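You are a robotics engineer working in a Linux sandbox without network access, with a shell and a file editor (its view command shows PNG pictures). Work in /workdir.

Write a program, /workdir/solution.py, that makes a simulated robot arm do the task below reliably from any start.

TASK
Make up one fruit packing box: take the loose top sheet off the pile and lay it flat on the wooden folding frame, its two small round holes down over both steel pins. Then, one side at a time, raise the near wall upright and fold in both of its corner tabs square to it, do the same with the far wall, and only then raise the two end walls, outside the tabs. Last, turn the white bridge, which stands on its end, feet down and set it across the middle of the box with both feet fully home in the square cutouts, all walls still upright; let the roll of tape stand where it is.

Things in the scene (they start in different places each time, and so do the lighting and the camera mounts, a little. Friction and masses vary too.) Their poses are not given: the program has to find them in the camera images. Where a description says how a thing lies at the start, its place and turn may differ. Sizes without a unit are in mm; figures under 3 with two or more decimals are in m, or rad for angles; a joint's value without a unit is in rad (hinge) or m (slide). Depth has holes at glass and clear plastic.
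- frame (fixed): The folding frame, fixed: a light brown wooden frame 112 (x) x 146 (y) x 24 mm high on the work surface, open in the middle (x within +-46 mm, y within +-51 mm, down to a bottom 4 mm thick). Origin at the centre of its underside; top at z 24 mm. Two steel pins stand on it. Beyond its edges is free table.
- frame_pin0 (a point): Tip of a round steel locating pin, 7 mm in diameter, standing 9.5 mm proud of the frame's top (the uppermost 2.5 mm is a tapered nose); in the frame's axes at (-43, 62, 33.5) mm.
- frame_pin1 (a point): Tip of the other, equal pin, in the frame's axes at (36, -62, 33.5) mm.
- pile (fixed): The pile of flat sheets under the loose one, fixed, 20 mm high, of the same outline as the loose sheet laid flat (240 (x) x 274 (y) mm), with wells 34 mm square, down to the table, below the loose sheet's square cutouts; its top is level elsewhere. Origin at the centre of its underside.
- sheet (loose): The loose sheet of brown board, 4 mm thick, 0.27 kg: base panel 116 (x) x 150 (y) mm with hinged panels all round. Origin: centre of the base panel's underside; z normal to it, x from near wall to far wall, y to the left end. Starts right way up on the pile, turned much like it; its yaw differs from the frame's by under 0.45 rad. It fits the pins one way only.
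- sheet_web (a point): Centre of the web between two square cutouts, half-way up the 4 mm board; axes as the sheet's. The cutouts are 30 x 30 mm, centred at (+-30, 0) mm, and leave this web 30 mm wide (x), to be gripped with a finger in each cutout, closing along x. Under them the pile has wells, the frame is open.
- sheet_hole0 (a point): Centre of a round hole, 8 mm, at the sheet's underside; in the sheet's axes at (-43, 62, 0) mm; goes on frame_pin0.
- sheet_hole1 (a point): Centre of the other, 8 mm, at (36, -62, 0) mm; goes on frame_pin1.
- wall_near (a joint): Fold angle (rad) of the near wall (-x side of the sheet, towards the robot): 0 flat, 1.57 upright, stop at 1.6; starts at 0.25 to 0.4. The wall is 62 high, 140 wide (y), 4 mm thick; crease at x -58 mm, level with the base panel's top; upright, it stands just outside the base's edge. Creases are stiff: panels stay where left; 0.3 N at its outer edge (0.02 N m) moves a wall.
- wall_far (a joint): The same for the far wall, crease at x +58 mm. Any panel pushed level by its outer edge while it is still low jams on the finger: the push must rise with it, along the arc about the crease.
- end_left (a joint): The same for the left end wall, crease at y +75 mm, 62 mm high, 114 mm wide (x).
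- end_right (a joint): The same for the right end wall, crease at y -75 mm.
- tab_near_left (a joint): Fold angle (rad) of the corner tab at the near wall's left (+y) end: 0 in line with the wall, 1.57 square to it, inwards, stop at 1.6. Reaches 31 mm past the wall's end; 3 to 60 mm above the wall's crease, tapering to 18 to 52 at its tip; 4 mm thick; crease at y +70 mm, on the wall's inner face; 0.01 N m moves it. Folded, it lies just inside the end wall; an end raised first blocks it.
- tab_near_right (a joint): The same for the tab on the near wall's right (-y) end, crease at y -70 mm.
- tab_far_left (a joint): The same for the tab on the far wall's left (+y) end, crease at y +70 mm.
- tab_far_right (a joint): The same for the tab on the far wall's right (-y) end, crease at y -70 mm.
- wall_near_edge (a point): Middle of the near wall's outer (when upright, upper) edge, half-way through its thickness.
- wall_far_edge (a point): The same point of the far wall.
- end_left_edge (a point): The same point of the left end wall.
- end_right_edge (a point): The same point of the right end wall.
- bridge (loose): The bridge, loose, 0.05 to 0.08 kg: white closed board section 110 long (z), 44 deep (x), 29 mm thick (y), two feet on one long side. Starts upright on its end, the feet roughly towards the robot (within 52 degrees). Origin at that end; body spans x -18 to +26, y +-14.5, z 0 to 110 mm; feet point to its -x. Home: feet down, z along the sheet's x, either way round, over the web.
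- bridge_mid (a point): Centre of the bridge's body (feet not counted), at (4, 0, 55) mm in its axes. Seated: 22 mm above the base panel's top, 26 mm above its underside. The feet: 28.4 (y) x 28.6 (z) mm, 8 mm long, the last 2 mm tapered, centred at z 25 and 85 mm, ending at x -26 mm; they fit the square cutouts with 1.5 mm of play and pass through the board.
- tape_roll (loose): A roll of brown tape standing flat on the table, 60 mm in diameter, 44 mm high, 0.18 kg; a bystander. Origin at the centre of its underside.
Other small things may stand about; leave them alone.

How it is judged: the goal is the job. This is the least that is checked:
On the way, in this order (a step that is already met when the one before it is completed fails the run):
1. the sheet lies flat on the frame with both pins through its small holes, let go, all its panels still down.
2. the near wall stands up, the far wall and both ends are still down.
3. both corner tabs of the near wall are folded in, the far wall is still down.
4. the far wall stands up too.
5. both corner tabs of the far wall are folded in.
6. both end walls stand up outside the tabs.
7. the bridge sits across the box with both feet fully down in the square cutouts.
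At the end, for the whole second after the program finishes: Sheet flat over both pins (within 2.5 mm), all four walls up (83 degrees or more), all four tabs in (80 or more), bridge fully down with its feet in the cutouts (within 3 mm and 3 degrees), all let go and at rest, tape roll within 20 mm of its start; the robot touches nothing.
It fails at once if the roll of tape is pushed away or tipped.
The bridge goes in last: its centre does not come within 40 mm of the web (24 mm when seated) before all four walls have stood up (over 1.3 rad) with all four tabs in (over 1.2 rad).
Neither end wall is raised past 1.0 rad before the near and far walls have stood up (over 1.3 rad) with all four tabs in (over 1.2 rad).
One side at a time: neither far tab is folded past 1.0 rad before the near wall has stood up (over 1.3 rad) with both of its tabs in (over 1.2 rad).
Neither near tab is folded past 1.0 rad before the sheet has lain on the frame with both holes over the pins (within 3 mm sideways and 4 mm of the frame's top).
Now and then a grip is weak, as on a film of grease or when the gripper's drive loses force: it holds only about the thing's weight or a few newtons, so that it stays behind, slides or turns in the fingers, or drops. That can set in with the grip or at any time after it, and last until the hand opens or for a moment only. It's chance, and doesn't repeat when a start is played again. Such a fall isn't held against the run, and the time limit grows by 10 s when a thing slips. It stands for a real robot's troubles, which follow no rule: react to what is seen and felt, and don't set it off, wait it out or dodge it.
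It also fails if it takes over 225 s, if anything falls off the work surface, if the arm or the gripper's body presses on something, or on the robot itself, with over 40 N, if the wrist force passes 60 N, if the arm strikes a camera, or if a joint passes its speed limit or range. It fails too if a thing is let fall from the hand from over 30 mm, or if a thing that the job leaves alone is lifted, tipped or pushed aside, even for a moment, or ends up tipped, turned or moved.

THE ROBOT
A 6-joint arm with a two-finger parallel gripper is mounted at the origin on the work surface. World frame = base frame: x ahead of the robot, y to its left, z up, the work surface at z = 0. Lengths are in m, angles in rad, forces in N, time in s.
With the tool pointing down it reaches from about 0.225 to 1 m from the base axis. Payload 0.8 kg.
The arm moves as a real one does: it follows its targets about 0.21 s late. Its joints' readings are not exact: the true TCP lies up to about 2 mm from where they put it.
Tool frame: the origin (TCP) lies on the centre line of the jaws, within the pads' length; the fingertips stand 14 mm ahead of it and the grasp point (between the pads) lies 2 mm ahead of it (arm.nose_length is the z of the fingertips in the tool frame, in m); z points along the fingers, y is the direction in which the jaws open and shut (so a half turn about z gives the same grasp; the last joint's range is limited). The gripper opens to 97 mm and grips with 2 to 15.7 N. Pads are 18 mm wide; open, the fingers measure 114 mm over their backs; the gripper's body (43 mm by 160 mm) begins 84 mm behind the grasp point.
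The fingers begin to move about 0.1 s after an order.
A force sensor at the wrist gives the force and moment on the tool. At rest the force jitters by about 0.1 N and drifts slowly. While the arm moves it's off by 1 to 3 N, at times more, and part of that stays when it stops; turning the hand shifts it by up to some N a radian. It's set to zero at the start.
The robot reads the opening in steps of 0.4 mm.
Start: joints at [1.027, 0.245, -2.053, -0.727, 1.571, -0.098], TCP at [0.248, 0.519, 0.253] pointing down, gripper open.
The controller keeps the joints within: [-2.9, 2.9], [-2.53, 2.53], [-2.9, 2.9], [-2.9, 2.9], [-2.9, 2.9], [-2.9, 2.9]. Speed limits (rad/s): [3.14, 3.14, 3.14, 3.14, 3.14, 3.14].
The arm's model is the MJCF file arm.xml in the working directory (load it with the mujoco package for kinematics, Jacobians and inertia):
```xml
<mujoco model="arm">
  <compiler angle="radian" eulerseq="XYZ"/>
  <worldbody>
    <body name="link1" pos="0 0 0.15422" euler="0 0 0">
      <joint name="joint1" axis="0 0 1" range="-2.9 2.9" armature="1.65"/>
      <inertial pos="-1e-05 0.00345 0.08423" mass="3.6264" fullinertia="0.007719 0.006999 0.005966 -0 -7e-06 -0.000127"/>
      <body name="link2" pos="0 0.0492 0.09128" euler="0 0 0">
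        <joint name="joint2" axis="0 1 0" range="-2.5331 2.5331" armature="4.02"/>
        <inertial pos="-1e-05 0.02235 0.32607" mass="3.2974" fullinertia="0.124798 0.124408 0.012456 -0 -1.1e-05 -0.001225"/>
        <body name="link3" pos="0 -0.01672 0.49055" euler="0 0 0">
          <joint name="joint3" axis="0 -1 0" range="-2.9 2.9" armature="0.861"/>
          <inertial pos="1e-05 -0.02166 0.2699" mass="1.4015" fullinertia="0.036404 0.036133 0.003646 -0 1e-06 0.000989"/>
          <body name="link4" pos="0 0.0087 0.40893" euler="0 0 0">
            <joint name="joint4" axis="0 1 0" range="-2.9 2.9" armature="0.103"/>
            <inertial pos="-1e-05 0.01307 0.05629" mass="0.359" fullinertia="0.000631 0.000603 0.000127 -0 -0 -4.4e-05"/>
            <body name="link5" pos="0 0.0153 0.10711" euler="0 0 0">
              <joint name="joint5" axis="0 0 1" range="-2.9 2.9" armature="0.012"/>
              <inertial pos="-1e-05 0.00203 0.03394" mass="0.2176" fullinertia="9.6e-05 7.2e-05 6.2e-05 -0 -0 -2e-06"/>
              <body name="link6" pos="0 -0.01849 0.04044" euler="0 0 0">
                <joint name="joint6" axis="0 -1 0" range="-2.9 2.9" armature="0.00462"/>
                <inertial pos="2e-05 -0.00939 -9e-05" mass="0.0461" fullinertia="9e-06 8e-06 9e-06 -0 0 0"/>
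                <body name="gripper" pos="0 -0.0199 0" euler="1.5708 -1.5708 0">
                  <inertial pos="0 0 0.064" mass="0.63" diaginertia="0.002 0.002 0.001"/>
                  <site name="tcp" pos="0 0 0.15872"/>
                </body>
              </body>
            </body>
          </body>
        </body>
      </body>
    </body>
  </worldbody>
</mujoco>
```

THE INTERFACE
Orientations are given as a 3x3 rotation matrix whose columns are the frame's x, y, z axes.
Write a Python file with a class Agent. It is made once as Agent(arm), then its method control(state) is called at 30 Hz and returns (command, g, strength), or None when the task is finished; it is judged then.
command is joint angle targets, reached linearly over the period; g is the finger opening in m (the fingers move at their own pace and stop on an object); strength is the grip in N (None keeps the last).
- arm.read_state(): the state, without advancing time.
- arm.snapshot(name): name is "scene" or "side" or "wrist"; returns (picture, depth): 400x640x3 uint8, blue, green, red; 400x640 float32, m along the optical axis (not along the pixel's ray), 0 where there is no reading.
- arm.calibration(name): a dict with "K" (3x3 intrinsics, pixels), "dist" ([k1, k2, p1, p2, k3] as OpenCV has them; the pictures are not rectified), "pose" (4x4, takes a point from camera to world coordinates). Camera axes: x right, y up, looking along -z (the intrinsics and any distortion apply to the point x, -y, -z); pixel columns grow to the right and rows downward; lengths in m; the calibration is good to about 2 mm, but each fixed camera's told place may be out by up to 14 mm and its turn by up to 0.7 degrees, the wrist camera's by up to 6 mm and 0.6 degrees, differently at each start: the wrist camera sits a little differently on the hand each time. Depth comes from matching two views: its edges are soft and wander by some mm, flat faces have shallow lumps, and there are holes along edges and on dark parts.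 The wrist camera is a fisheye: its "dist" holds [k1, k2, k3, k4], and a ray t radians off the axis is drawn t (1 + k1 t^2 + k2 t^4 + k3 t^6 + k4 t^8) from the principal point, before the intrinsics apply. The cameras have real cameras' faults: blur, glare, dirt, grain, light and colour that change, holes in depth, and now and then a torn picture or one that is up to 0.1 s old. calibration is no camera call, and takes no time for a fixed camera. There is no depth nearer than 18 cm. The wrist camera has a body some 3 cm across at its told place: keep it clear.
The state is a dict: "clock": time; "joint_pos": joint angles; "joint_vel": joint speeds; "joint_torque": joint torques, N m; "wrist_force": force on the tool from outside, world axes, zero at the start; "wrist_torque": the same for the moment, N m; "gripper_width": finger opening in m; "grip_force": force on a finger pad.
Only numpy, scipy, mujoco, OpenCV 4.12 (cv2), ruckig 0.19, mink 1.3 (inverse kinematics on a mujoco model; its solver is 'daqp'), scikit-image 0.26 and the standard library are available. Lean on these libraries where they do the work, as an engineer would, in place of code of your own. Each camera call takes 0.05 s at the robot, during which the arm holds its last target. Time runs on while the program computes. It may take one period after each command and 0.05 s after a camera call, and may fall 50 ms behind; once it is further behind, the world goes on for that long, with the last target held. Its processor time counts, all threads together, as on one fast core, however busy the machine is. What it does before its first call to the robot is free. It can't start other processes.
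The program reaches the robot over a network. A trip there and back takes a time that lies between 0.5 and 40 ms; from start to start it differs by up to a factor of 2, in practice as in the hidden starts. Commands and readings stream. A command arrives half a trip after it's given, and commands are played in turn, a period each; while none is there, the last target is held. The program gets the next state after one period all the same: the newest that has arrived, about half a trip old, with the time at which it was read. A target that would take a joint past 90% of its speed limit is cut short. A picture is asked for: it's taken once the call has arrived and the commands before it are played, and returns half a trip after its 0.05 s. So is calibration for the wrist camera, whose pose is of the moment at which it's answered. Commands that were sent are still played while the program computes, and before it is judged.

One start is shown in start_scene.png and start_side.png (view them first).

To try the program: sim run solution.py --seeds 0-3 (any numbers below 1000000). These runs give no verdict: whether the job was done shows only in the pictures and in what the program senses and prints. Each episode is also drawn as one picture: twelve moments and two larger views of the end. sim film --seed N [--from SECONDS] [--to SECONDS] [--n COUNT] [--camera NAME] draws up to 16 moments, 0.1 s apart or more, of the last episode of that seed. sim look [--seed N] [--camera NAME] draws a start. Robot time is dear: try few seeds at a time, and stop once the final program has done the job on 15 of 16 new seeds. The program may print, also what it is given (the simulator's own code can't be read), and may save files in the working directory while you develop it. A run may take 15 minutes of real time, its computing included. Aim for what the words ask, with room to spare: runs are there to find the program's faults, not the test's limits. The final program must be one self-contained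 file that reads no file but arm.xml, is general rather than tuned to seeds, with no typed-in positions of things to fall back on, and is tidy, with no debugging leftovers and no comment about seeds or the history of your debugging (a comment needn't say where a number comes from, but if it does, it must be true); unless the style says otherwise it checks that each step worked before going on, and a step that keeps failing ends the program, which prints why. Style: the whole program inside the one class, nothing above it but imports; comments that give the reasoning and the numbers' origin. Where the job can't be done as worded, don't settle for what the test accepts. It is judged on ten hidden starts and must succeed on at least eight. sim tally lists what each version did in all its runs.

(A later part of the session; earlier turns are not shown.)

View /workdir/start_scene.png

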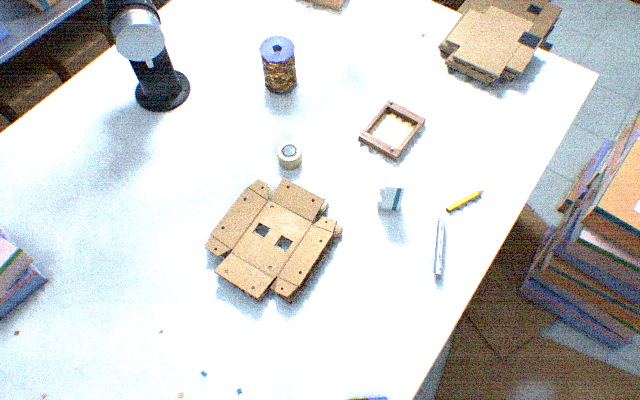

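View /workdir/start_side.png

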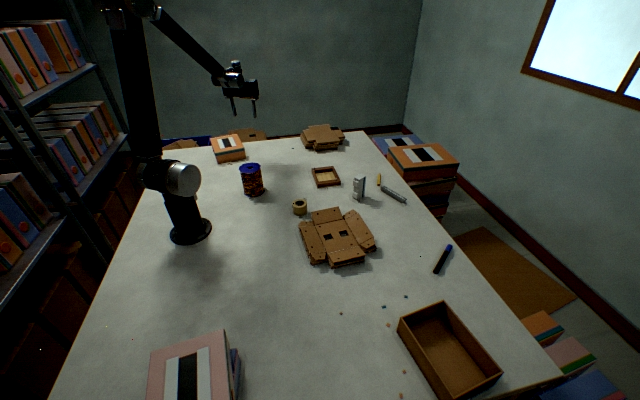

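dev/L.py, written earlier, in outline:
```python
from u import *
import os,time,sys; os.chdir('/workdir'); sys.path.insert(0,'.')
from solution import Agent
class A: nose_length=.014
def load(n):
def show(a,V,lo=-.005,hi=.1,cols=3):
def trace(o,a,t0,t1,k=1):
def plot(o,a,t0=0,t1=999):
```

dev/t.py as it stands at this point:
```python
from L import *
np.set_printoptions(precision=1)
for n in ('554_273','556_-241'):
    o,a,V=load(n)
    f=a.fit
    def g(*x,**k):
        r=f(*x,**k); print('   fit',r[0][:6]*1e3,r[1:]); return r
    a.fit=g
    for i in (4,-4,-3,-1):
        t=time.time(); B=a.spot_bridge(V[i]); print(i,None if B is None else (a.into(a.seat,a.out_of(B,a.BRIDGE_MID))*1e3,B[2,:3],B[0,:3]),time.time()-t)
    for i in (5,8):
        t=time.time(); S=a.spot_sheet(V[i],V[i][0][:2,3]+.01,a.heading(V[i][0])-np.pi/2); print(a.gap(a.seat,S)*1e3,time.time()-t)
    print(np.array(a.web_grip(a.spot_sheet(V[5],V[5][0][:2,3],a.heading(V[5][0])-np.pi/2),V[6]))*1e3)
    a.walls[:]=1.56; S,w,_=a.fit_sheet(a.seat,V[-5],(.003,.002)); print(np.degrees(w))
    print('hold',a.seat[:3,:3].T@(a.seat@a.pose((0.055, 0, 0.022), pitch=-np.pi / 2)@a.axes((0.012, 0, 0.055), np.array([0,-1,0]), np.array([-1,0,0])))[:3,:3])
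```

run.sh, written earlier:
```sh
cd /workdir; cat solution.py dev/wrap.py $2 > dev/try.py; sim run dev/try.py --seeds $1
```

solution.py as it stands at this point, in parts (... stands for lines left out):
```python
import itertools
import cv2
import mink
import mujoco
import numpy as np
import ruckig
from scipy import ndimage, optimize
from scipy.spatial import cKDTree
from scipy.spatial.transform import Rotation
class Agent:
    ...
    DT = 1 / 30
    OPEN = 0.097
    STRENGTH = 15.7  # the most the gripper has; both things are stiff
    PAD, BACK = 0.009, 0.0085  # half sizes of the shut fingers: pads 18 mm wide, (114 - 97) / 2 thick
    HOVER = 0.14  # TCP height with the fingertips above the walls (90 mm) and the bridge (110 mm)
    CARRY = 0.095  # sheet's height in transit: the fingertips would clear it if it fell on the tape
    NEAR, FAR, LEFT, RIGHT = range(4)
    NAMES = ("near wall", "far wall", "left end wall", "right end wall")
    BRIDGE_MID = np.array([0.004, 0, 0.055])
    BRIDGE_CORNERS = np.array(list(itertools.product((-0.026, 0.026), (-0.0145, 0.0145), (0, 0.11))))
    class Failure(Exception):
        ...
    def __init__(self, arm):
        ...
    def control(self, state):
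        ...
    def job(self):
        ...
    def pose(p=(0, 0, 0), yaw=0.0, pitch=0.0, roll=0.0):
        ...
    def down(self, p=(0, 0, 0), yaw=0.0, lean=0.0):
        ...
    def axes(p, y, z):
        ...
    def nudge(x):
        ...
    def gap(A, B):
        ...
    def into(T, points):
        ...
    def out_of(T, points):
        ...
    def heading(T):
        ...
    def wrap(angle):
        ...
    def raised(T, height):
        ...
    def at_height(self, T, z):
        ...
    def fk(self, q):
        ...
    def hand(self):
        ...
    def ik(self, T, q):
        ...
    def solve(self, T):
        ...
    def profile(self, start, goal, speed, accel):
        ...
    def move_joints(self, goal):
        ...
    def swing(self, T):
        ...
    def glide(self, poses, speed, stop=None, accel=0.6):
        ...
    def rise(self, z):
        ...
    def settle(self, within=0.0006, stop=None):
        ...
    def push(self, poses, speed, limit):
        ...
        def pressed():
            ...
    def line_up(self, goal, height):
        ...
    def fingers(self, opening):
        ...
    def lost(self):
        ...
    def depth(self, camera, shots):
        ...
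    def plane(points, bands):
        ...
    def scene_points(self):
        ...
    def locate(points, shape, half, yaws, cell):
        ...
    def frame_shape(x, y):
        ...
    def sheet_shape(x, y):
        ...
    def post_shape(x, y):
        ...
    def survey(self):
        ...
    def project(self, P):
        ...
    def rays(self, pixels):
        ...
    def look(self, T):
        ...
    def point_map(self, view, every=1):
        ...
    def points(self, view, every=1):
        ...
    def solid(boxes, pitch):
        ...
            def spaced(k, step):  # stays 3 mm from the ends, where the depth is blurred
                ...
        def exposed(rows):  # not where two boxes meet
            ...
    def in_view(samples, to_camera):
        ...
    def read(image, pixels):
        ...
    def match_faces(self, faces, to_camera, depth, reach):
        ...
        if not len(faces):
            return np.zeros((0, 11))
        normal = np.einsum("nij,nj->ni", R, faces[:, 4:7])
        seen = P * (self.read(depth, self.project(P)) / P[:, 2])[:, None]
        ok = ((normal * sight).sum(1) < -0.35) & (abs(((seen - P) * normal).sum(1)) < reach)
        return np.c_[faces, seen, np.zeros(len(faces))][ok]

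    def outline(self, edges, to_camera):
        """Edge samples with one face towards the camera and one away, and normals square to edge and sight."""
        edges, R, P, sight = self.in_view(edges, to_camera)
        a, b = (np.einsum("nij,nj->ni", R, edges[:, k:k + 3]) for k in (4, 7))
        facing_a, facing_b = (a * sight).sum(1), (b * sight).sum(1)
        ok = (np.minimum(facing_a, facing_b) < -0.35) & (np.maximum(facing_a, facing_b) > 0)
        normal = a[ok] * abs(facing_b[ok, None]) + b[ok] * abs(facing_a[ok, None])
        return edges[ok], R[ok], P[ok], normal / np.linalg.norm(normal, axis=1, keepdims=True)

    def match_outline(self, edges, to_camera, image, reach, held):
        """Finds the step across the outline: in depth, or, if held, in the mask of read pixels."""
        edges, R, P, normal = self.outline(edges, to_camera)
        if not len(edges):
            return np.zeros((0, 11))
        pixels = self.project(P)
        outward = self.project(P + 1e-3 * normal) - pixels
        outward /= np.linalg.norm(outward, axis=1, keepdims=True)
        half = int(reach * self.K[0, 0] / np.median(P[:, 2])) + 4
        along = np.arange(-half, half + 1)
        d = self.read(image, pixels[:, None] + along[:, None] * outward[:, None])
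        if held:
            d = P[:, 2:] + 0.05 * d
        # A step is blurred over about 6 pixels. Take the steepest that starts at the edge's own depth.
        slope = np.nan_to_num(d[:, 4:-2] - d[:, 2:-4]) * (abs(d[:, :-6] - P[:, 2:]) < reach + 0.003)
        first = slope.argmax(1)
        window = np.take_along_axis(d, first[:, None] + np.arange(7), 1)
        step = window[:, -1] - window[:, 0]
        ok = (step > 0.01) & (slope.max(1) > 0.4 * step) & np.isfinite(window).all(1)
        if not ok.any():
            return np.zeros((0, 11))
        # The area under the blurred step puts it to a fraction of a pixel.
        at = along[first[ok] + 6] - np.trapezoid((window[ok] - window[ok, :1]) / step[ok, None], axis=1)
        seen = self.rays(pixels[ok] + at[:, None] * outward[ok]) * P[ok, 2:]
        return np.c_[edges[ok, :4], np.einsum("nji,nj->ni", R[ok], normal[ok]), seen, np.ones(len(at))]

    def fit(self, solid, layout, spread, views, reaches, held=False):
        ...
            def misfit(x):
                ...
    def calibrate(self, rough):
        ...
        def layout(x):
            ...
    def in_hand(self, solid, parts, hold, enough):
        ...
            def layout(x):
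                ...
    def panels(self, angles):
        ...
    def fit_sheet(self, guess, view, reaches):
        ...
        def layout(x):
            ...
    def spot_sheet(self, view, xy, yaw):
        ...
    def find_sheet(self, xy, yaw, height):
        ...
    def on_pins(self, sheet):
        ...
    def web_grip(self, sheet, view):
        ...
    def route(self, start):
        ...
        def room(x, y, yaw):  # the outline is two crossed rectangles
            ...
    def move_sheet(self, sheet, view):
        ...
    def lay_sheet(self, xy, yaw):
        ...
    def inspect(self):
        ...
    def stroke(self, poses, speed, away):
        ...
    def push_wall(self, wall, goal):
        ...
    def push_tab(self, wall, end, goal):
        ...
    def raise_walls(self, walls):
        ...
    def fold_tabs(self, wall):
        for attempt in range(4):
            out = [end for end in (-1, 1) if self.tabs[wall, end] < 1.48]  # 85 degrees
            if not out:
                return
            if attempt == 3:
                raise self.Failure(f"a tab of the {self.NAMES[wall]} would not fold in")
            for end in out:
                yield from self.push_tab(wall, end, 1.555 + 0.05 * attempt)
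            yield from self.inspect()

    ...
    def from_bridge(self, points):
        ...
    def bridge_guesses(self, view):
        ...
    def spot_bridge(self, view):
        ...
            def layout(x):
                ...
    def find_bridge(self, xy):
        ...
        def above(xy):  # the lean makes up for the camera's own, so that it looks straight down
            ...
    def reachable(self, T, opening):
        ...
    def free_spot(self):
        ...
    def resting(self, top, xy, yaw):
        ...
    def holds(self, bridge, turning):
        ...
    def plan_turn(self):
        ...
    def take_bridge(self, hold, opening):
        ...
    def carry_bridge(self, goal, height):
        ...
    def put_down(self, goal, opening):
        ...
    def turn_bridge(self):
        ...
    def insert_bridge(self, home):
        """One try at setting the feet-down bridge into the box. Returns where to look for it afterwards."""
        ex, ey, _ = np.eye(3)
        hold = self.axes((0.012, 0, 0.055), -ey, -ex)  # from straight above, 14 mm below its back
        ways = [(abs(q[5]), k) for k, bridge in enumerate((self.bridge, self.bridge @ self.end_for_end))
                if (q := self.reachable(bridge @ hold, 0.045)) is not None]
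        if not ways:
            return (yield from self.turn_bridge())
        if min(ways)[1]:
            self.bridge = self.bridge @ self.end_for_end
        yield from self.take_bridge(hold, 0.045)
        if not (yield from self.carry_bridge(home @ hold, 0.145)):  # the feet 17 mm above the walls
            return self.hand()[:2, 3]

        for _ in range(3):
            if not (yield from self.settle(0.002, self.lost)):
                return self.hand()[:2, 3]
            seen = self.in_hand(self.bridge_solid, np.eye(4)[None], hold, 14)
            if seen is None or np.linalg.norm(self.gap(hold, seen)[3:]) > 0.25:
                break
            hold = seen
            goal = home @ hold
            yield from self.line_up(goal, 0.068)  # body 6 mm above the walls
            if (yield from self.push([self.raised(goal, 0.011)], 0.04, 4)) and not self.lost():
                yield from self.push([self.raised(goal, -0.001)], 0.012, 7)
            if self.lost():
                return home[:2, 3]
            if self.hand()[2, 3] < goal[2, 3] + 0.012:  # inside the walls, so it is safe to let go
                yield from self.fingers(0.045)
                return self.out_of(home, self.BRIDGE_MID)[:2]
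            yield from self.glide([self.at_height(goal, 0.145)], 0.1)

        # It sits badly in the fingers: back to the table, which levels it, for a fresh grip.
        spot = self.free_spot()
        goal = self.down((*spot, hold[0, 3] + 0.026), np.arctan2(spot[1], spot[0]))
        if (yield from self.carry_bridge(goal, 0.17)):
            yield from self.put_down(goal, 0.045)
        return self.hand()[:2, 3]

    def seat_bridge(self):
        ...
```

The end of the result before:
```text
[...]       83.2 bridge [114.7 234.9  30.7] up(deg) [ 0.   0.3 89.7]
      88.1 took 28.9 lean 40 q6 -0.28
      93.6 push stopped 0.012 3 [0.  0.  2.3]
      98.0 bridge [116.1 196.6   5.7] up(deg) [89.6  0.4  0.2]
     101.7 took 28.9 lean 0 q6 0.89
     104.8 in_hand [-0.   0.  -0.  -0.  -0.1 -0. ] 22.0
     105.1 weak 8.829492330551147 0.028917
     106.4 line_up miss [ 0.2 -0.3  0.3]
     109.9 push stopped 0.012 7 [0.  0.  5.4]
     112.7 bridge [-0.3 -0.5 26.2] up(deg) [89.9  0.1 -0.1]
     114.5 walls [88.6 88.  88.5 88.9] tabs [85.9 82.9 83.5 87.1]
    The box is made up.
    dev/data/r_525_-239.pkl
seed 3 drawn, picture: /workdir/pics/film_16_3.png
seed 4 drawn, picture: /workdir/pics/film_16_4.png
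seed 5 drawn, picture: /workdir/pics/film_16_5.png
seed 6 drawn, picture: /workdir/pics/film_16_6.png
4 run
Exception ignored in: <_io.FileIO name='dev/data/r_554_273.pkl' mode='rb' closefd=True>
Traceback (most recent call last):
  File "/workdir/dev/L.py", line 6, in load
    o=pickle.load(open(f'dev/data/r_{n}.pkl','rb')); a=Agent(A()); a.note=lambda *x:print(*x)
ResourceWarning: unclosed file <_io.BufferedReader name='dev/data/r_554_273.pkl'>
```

```bash
cd /workdir; python - <<'E'
s=open('solution.py').read()
def rep(a,b,n=1):
    global s
    assert s.count(a)==1,a
    s=s.replace(a,b)
rep("def outline(self, edges, to_camera):","def outline(self, edges, to_camera, held=False):")
rep("ok = (np.minimum(facing_a, facing_b) < -0.35) &","ok = (np.minimum(facing_a, facing_b) < (0 if held else -0.35)) &")
rep("self.outline(edges, to_camera)\n","self.outline(edges, to_camera, held)\n")
rep("1.555 + 0.05 * attempt","1.53 + 0.05 * attempt")
open('solution.py','w').write(s)
E
cd dev; cat > t.py <<'E'
from L import *
np.set_printoptions(precision=1)
ex,ey,ez=np.eye(3); ims=[]
for n in ('563_250','531_-174','497_201','525_-239'):
    o,a,V=load(n); f=a.fit
    def g(*x,**k):
        r=f(*x,**k); print('   fit',r[0][:6]*1e3,r[1:]); return r
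    a.fit=g; a.depth=lambda *x:V[-3][1]
    hold=a.axes((0.012, 0, 0.055), -ey, -ex)
    for h in (hold,hold@a.nudge((.004,0,-.005,0,.12,0))):
        r=a.in_hand(a.bridge_solid,np.eye(4)[None],h,14); print(n,a.gap(hold,r)*1e3)
    if len(ims)<2:
        r=[]
        for v in (V[-7],V[-6],V[-1]):
            z=a.into(a.seat,a.point_map(v))[...,2]; r.append(cv2.resize(hm(np.nan_to_num(z),np.isfinite(z),.02,.07)[20:270,170:490],None,fx=2,fy=2))
        ims.append(np.hstack(r))
cv2.imwrite('dev/a.png',np.vstack(ims))
trace(o,a,104.5,110.6,3)
L=load('531_-174')[0]['log']; print(L[(L[:,0]>104)&(L[:,0]<113),20][::5])
E
python t.py
```

View /workdir/dev/a.png

```text
   fit [ 0.2 -0.   0.5 -1.2 -0.1  0.1] (np.float64(0.0), np.float64(67.0))
563_250 [-0.2  0.  -0.5  0.   1.2  0.1]
   fit [  4.1   0.   -3.4 113.9   0.    0.2] (np.float64(0.0), np.float64(67.0))
   fit [  4.1   0.   -3.3 263.6  -0.    0.2] (np.float64(0.0), np.float64(68.0))
   fit [  3.9   0.   -3.4 -28.2   0.    0.2] (np.float64(0.0), np.float64(66.0))
   fit [  4.1   0.  -11.  113.3   0.2   0.2] (np.float64(0.0), np.float64(67.0))
   fit [  4.1   0.  -11.  262.9   0.2   0.2] (np.float64(0.0), np.float64(67.0))
   fit [  3.9   0.  -11.2 -28.4  -0.    0.2] (np.float64(0.0), np.float64(65.0))
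563_250 [-0.1 -0.  -1.6  0.   6.4  0. ]
   fit [-0.2 -0.3  2.5  4.8  0.4  0.2] (np.float64(0.0), np.float64(70.0))
531_-174 [ 0.2  0.3 -2.5 -0.  -4.8 -0.4]
   fit [  3.5  -0.1  -0.3 120.4   0.8   0.5] (np.float64(0.0), np.float64(71.0))
   fit [  3.4  -0.1  -0.4 272.2   0.7   0.5] (np.float64(0.0), np.float64(71.0))
   fit [  3.3  -0.1  -0.4 -21.3   0.7   0.5] (np.float64(0.0), np.float64(71.0))
   fit [  3.2   0.   -6.9 121.4   0.8   0.6] (np.float64(0.0), np.float64(71.0))
   fit [  3.2   0.   -6.9 271.1   0.8   0.6] (np.float64(0.0), np.float64(71.0))
   fit [  3.1   0.   -7.  -21.1   0.6   0.6] (np.float64(0.0), np.float64(70.0))
531_-174 [ 0.5  0.1 -4.7 -0.  -0.4 -0.8]
   fit [ -0.2  -0.1   0.7 -15.7  -1.9   0.2] (np.float64(0.0), np.float64(66.0))
497_201 [ 0.2  0.1 -0.7 -0.  15.7  1.9]
   fit [ 3.8  0.  -2.9 98.7 -1.5  0.3] (np.float64(0.0), np.float64(67.0))
   fit [  3.8   0.   -2.9 248.4  -1.4   0.3] (np.float64(0.0), np.float64(67.0))
   fit [  3.6   0.   -2.9 -43.8  -1.7   0.3] (np.float64(0.0), np.float64(67.0))
   fit [  3.8   0.  -10.7  99.1  -1.9   0.3] (np.float64(0.0), np.float64(69.0))
   fit [  3.8   0.  -10.7 248.7  -1.8   0.3] (np.float64(0.0), np.float64(68.0))
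   fit [  3.6   0.  -10.6 -43.7  -1.9   0.4] (np.float64(0.0), np.float64(68.0))
497_201 [ 0.3 -0.  -2.2  0.1 20.9  1.9]
   fit [-0.3 -0.   0.3  4.9 -0.5  0.1] (np.float64(0.0), np.float64(65.0))
525_-239 [ 0.3  0.  -0.3 -0.  -4.9  0.5]
   fit [  3.6   0.   -3.7 120.6  -0.4   0.2] (np.float64(0.0), np.float64(66.0))
   fit [  4.    0.   -3.6 255.9  -0.3   0.2] (np.float64(0.0), np.float64(64.0))
   fit [  3.5   0.   -3.8 -21.2  -0.6   0.2] (np.float64(0.0), np.float64(66.0))
   fit [  3.6   0.  -11.6 120.5  -0.4   0.2] (np.float64(0.0), np.float64(66.0))
   fit [  3.6   0.  -11.5 270.   -0.4   0.2] (np.float64(0.0), np.float64(66.0))
   fit [  3.4   0.  -11.6 -21.4  -0.5   0.2] (np.float64(0.0), np.float64(66.0))
525_-239 [ 0.4 -0.  -1.3  0.  -0.6  0.4]
104.53 [  3.6   2.1 146. ] [ 1.2 -1.8 -0.8] [-0.  -0.   0.1] 28.9 15.7
104.62 [  2.    1.1 145.3] [ 0.7 -1.2 -0.6] [-0.  -0.   0.1] 28.9 15.7
104.72 [  1.    0.4 145. ] [ 0.7 -1.5 -0.8] [-0. -0.  0.] 28.9 15.7
105.03 [  0.1  -0.4 144.7] [ 0.8 -1.  -0.5] [-0.  -0.   0.1] 28.9 15.7
105.13 [  0.   -0.5 144.7] [ 0.8 -1.1 -0.3] [-0.  -0.   0.1] 28.9 5.2
105.23 [  0.6  -2.1 145.6] [ 2.  -0.6 -0.5] [-0.  -0.   0.1] 28.9 15.7
105.33 [  1.6  -4.1 145.3] [ 0.6 -1.2 -1. ] [-0.1 -0.   0. ] 28.9 15.7
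105.43 [  1.6  -5.2 142.4] [ 0.9 -1.3 -1.4] [-0.  -0.   0.1] 28.9 15.7
105.53 [  1.6  -5.6 140.2] [ 0.9 -1.7 -0.6] [-0. -0.  0.] 28.9 15.7
105.63 [  1.6  -5.6 139.1] [ 0.7 -1.2 -0.4] [-0.  -0.   0.1] 28.9 15.7
105.73 [  1.6  -5.6 138.5] [ 0.8 -1.2 -0.4] [-0.  -0.   0.1] 28.9 15.7
105.83 [  2.1  -5.9 137. ] [ 0.7 -1.  -0.9] [-0.  -0.   0.1] 28.9 15.7
105.93 [  2.3  -6.5 133.3] [ 0.2 -1.3 -1.2] [-0.1 -0.   0.1] 28.9 15.7
106.03 [  0.8  -4.6 129. ] [ 0.9 -1.2 -0.9] [-0.  -0.   0.1] 28.9 15.7
106.13 [  0.1  -2.9 127. ] [ 1.1 -0.9 -1. ] [-0.  -0.   0.1] 28.9 15.7
106.23 [  0.1  -1.8 126.6] [ 0.7 -1.4 -0.5] [-0.  -0.   0.1] 28.9 15.7
106.33 [  0.1  -1.1 126.4] [ 0.9 -1.2 -0.3] [-0.  -0.   0.1] 28.9 15.7
106.43 [  0.1  -0.7 126.3] [ 0.9 -1.  -0.7] [-0.  -0.   0.1] 28.9 15.7
106.53 [  0.   -0.5 126.2] [ 0.6 -1.3 -0.8] [-0.  -0.   0.1] 28.9 15.7
106.63 [  0.1  -0.5 126. ] [ 0.9 -1.4 -0.7] [-0.  -0.   0.1] 28.9 15.7
106.73 [  0.2  -0.5 124.6] [ 0.7 -1.5 -0.9] [-0.  -0.   0.1] 28.9 15.7
106.83 [  0.1  -0.4 121.5] [ 1.  -1.2 -1. ] [-0.  -0.   0.1] 28.9 15.7
106.93 [ -0.1  -0.4 117.6] [ 0.8 -1.5 -1.2] [-0.1 -0.   0.1] 28.9 15.7
107.03 [ -0.1  -0.4 113.7] [ 0.5 -1.7 -1.2] [-0.  -0.   0.1] 28.9 15.7
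107.13 [ -0.1  -0.4 109.7] [ 0.4 -0.7 -0.9] [-0.  -0.   0.1] 28.9 15.7
107.23 [ -0.1  -0.4 105.8] [ 1.2 -1.3  0.1] [-0.1 -0.   0.1] 28.9 15.7
107.33 [ -0.1  -0.4 101.9] [ 0.4 -1.2 -0.7] [-0.  -0.   0.1] 28.9 15.7
107.43 [-0.1 -0.4 97.9] [ 1.6 -0.7 -1.2] [-0.  -0.   0.1] 28.9 15.7
107.53 [-0.1 -0.4 93.9] [ 0.7 -2.  -1. ] [-0.  -0.   0.1] 28.9 15.7
107.63 [-0.1 -0.4 89.9] [ 1.  -1.6  0.4] [-0.1 -0.   0.1] 28.9 15.7
107.73 [-0.1 -0.4 85.9] [ 1.1 -1.2 -1. ] [-0.  -0.   0.1] 28.9 15.7
107.83 [-0.1 -0.4 81.9] [ 0.6 -2.   0.2] [-0.1 -0.   0.1] 28.9 15.7
107.93 [-0.1 -0.5 77.9] [ 0.9 -2.  -0.2] [-0.  -0.   0.1] 28.9 15.7
108.03 [-0.1 -0.4 74. ] [ 0.9 -1.6 -0.8] [-0.1 -0.   0.1] 28.9 15.7
108.13 [-0.3 -0.4 70.9] [ 0.8 -1.7 -1. ] [-0.  -0.   0.1] 28.9 15.7
108.23 [-0.3 -0.4 69.6] [ 0.8 -1.1 -0.7] [-0.  -0.   0.1] 28.9 15.7
108.33 [-0.1 -0.4 69.3] [ 1.  -1.4 -0.7] [-0.  -0.   0.1] 28.9 15.7
108.43 [-0.1 -0.5 69.2] [ 0.6 -1.6 -0.8] [-0.  -0.   0.1] 28.9 15.7
108.53 [-0.  -0.5 69.1] [ 1.  -1.6 -0.6] [-0.  -0.   0.1] 28.9 15.7
108.63 [ 0.  -0.5 68.5] [ 0.9 -1.7 -0.7] [-0.  -0.   0.1] 28.9 15.7
108.73 [ 0.  -0.5 67.4] [ 1.  -1.2 -0.3] [-0.  -0.   0.1] 28.9 15.7
108.83 [ 0.1 -0.6 66.2] [ 0.8 -1.3 -0.4] [-0.1 -0.   0.1] 28.9 15.7
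108.93 [ 0.1 -0.6 65. ] [ 1.1 -1.1 -1. ] [-0.1 -0.   0.1] 28.9 15.7
109.03 [-0.3 -0.4 63.6] [ 1.3 -1.3 -0.6] [-0.  -0.   0.1] 28.9 15.7
109.13 [-0.4 -0.3 62.5] [-4.1  1.1  8.5] [0.5 0.9 0.1] 28.9 15.7
109.23 [-0.1 -0.5 62.5] [-4.9  1.9 12.2] [0.6 1.2 0.1] 28.9 15.7
109.33 [-0.1 -0.5 62.4] [-4.8  1.7 12. ] [0.6 1.1 0.1] 28.9 15.7
109.43 [-0.1 -0.5 62.4] [-4.9  1.7 12.3] [0.6 1.1 0.1] 28.9 15.7
109.53 [-0.1 -0.5 62.4] [-4.6  1.6 12.3] [0.6 1.1 0.1] 28.9 15.7
109.63 [-0.1 -0.5 62.4] [-4.2  1.4 12.7] [0.6 1.  0.1] 28.9 15.7
109.73 [-0.1 -0.5 62.4] [-4.3  1.4 12.5] [0.6 1.  0.1] 28.9 15.7
109.83 [-0.1 -0.5 62.4] [-4.2  1.5 12.7] [0.6 1.  0.1] 28.9 15.7
109.93 [-0.1 -0.5 62.5] [-4.3  1.4 12.6] [0.5 1.  0.1] 28.9 15.7
110.03 [-0.1 -0.5 62.5] [-4.4  1.3 12.6] [0.6 1.  0.1] 28.9 15.7
110.13 [-0.7 -0.2 61.9] [ 0.6 -1.4 -0.3] [-0.1  0.   0.1] 36.1 0.0
110.23 [-0.9 -0.1 61.7] [ 0.6 -1.3 -0.1] [-0.  -0.   0.1] 43.9 0.0
110.33 [-1.  -0.  61.6] [ 0.7 -1.3  0.4] [-0.1 -0.   0.1] 45.0 0.0
110.43 [-1.2  0.  61.5] [ 0.6 -1.1  0.2] [-0.1 -0.   0.1] 45.0 0.0
110.53 [-1.2  0.1 61.4] [ 0.8 -1.2  0.2] [-0.1 -0.   0.1] 45.0 0.0
[ 0.   0.  15.7 15.7  4.3  4.3 15.7 15.7 15.7 15.7 15.7 15.7 15.7 15.7 15.7 15.7 15.7 15.7 15.7 15.7 15.7 15.7 15.7 15.7 15.7 15.7 15.7 15.7 15.7 15.7 15.7
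 15.7 15.7 15.7 15.7 15.7 15.7 15.7 15.7 15.7 15.7 15.7 15.7 15.7 15.7 15.7 15.7 15.7 15.7 15.7 15.7  0.   0. ]
```

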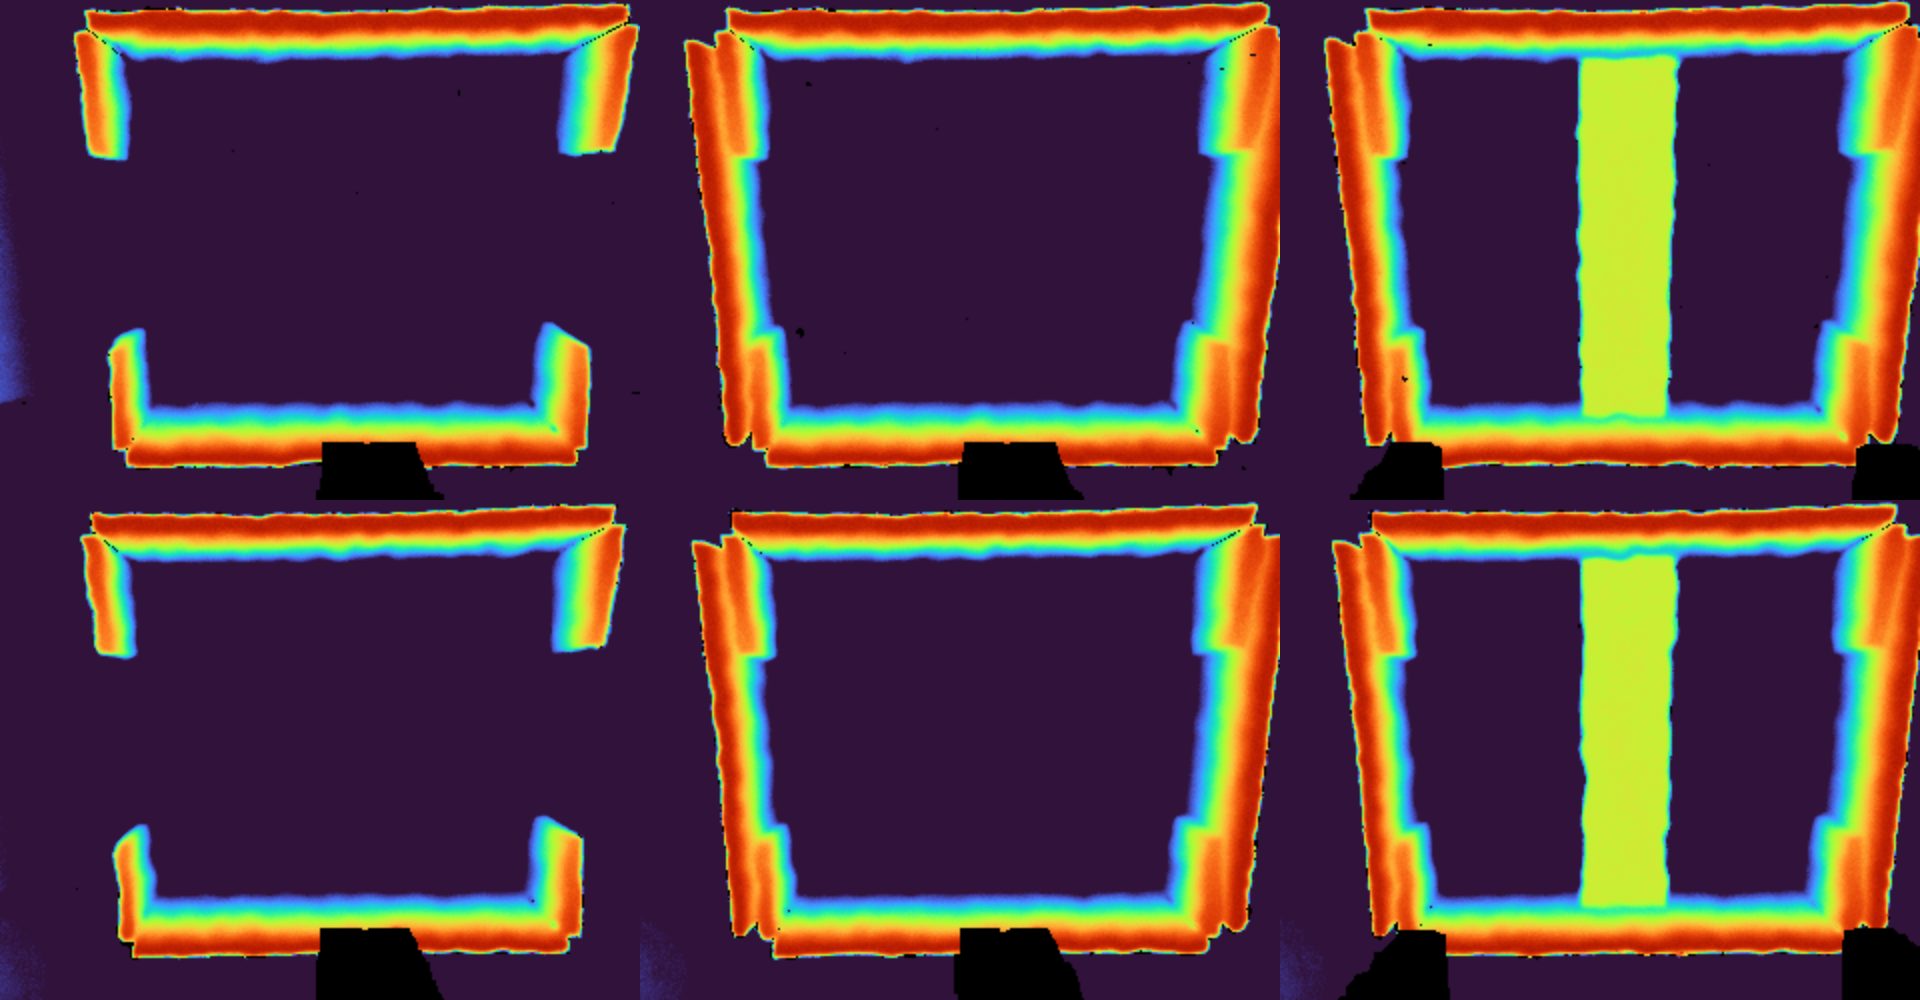

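```bash
cd /workdir; sed -i 's/hold, 14)/hold, 35)/; s/self.line_up(goal, 0.068)  # body 6 mm above/self.line_up(goal, 0.072)  # body 10 mm above/' solution.py
cat > dev/f1.py <<'E'

_W=Agent
class Agent(_W):
    FAULTS={('sheet',1):(1.9,8),('bridge',1):(1.3,8),}
    def fault(s,r):
        f=s.FAULTS.get(s.phase)
        if f and f[0]<=s.state['clock']-s.t_phase<f[0]+f[1]/30 and s.opening==0:
            return r[0],.034,r[2]
        return r
E
bash dev/run.sh 7-8 dev/f1.py
```

```text
seed 7: ran (90.13 s, 1.32 s of it while the program computed)
  peaks (forces smoothed over 0.04 s; joint_speed as a share of its limit): {'wrist_N': 24.96, 'joint_speed': 0.76}
  printed:
      10.5 frame [509.9 173.6   0.3] -0.1 mount [ 3.   0.5  0.2  5.  -4.8  8.3] (np.float64(275.5), np.float64(171.0))
      13.0 bridge [  -2.2 -153.9   31.4] up(deg) [-0.1  0.  89.9]
      17.2 sheet [  95.  -384.8   -3.2   -2.1    0.6  197.8] [18.  18.7 18.9 22.8] (np.float64(652.0), np.float64(203.0))
      17.2 web [ 0.6  2.  14. ]
      21.7 route z 0.14 bow [0. 0.]
      23.8 weak 0.040463791228830814 0.029988
      27.5 sheet [  62.6 -245.2    8.5   66.1 -153.    93.5] [10.3 -0.1 47.2 18.1] (np.float64(675.0), np.float64(217.0))
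      27.5 web [-0.2  0.5 14. ]
      31.7 route z 0.14 bow [ 0. -0.]
      34.6 in_hand [  0.8   0.2   0.1   0.  -10.6  -0.3] 107.0
      37.4 line_up miss [-3.3  4.8  2.3]
      43.6 sheet [  -4.9    5.2   19.6 -221.7   72.9  -17.1] [10.2 -0.1 47.  17.9] (np.float64(670.0), np.float64(187.0))
      43.6 web [ 0.2 -0.5 14. ]
      47.4 route z 0.14 bow [0. 0.]
      49.3 in_hand [-0.3 -0.  -0.   0.  -1.3 -0.1] 108.0
      52.2 line_up miss [-2.8  2.1  1.7]
      59.0 sheet [  -3.6   -0.4   17.2 -230.7   -4.3  -42.8] [ 8.6  0.  46.6 17.8] (np.float64(669.0), np.float64(191.0))
      59.0 web [-0.1 -0.2 14. ]
      62.9 route z 0.14 bow [0. 0.]
      64.6 in_hand [ -0.2  -0.4  -0.5   0.   45.9 -18.2] 112.0
      68.0 line_up miss [0.9 3.2 3.9]
      74.2 sheet [  -0.3    1.7   17.  -234.5    1.     6.8] [ 4.4 -0.1 46.2 17.8] (np.float64(670.0), np.float64(190.0))
      74.2 web [ 0.  -0.4 14. ]
      78.0 route z 0.14 bow [0. 0.]
      79.4 in_hand [-0.4 -0.2 -0.3 -0.   4.1 -9.7] 113.0
      82.3 line_up miss [-2.8  4.6  2.3]
      88.5 sheet [  -3.7    3.5   18.8 -204.4   78.7   12.8] [ 4.5 -0.2 46.2 17.6] (np.float64(671.0), np.float64(201.0))
    Stopped: the sheet would not go down over the pins
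    dev/data/r_510_174.pkl
seed 8: ran (127.67 s, 1.11 s of it while the program computed)
  peaks (forces smoothed over 0.04 s; joint_speed as a share of its limit): {'wrist_N': 12.34, 'joint_speed': 0.76}
  printed:
      11.1 frame [ 507.2 -260.3    0.3] 0.1 mount [ 3.1 -1.3  0.2  0.6 -4.8 -1. ] (np.float64(278.75), np.float64(180.0))
      13.8 bridge [ -7.2 246.2  30.9] up(deg) [-0.2 -0.  89.8]
      17.8 sheet [ 110.8  465.3   -4.5   -1.     0.5 -182. ] [15.8 21.2 17.9 16.5] (np.float64(658.0), np.float64(198.0))
      17.8 web [ 0.5  2.3 14. ]
      22.0 route z 0.095 bow [138.7 -18.9]
      24.1 weak 4.179261177778244 0.029631
      28.2 sheet [ 194.   286.3    7.1 -216.5  277.7 -178.1] [-0.3 14.4 31.4  2.6] (np.float64(668.0), np.float64(185.0))
      28.2 web [ 0.4 -0.1 14. ]
      32.1 route z 0.095 bow [ 52.7 -28.6]
      35.2 in_hand [-0.1 -0.1 -0.2  0.  -4.2 -0.2] 101.0
      37.6 line_up miss [-0.2  0.3 -0. ]
      41.5 sheet [ 0.1 -0.5  0.2 -2.2 -0.  -1.5] [-0.2 13.3 32.5  1.8] (np.float64(688.0), np.float64(233.0))
      48.7 walls [88.7 13.3 31.5  1.8] tabs [1.  2.3 0.  0. ]
      52.4 push stopped 0.04 10 [-23.7  18.5  -0.7]
      60.0 walls [88.4 13.3 27.6  1.8] tabs [29.7 93.1  0.   0. ]
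      66.1 walls [89.6 13.3 27.   1.8] tabs [93.1 92.3  0.   0. ]
      73.2 walls [89.7 88.4 26.5  1.8] tabs [93.  92.1  1.3 14.8]
      84.4 walls [89.5 88.6 23.7  1.8] tabs [93.4 91.9 90.  90.3]
      96.8 walls [89.7 88.4 88.2 88.7] tabs [86.4 84.  83.2 82.1]
      99.5 bridge [ -7.2 247.   30.9] up(deg) [-0.1  0.3 89.6]
     103.8 took 28.9 lean 40 q6 -0.54
     105.2 weak 0.9038672503083944 0.028917
     109.6 bridge [-40.4 201.7   6.2] up(deg) [89.8 -0.2 -0.1]
     113.5 took 28.9 lean 0 q6 -1.34
     116.3 in_hand [ 1.1  0.1 -1.3 -0.  -1.1 -0.6] 72.0
     117.9 line_up miss [ 0.2 -0.3  0.3]
     124.1 bridge [ 0.8 -0.  26.2] up(deg) [90. -0. -0.]
     126.0 walls [89.6 88.5 88.2 88.7] tabs [86.4 84.7 83.2 81.9]
    The box is made up.
    dev/data/r_507_-260.pkl
seed 7 drawn, picture: /workdir/pics/film_18_7.png
seed 8 drawn, picture: /workdir/pics/film_18_8.png
2 run
```

View /workdir/pics/film_18_7.png

```bash
cd /workdir; sim film --seed 8 --from 23.5 --to 56 --n 16
```

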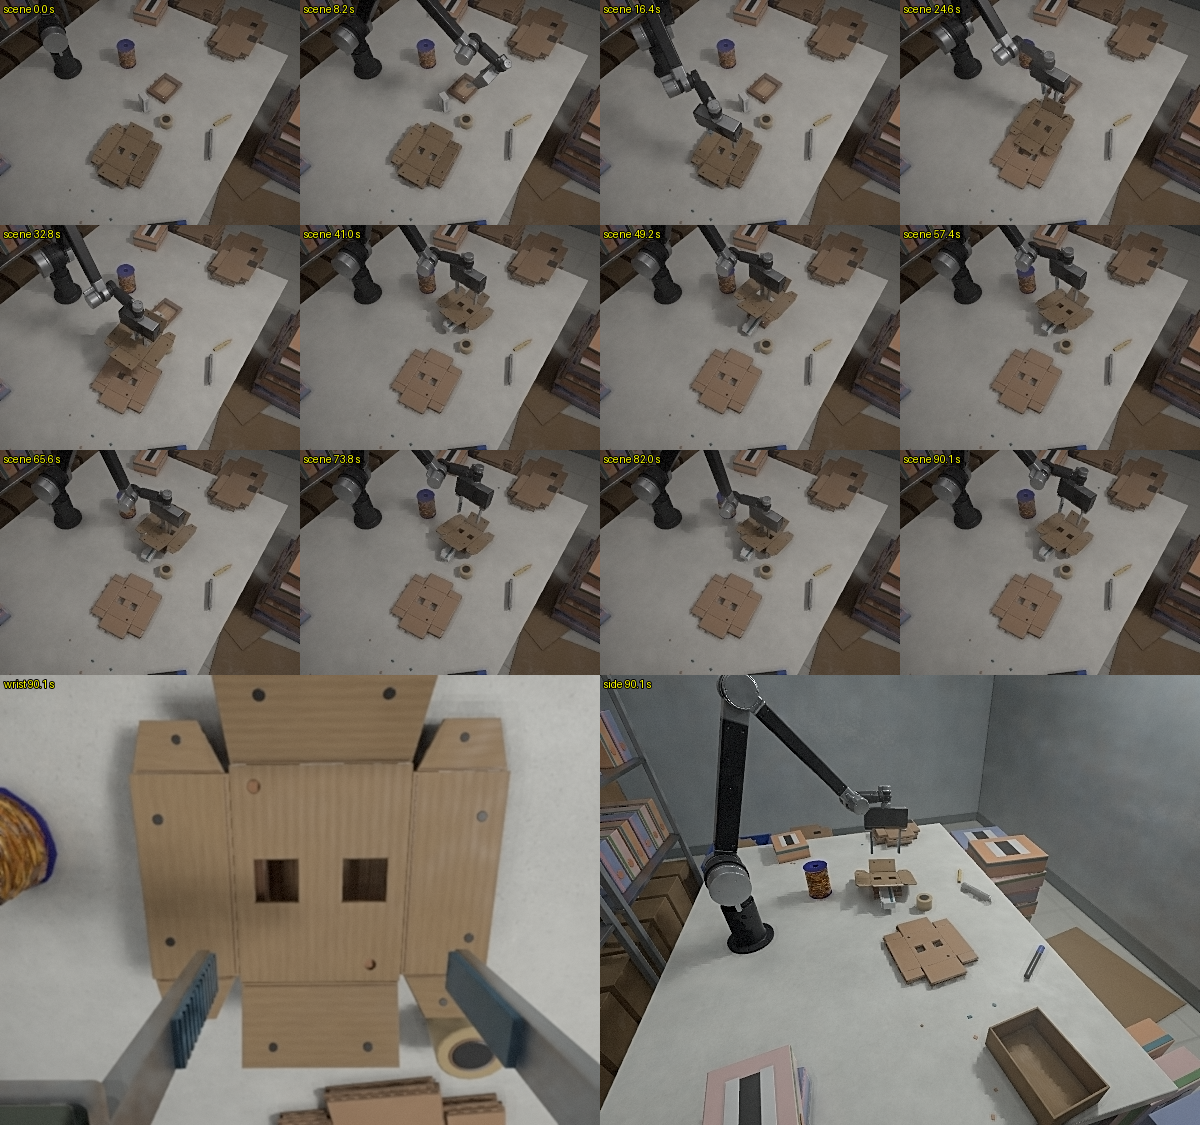

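```text
picture: /workdir/pics/part_1_8.png
```

View /workdir/pics/part_1_8.png

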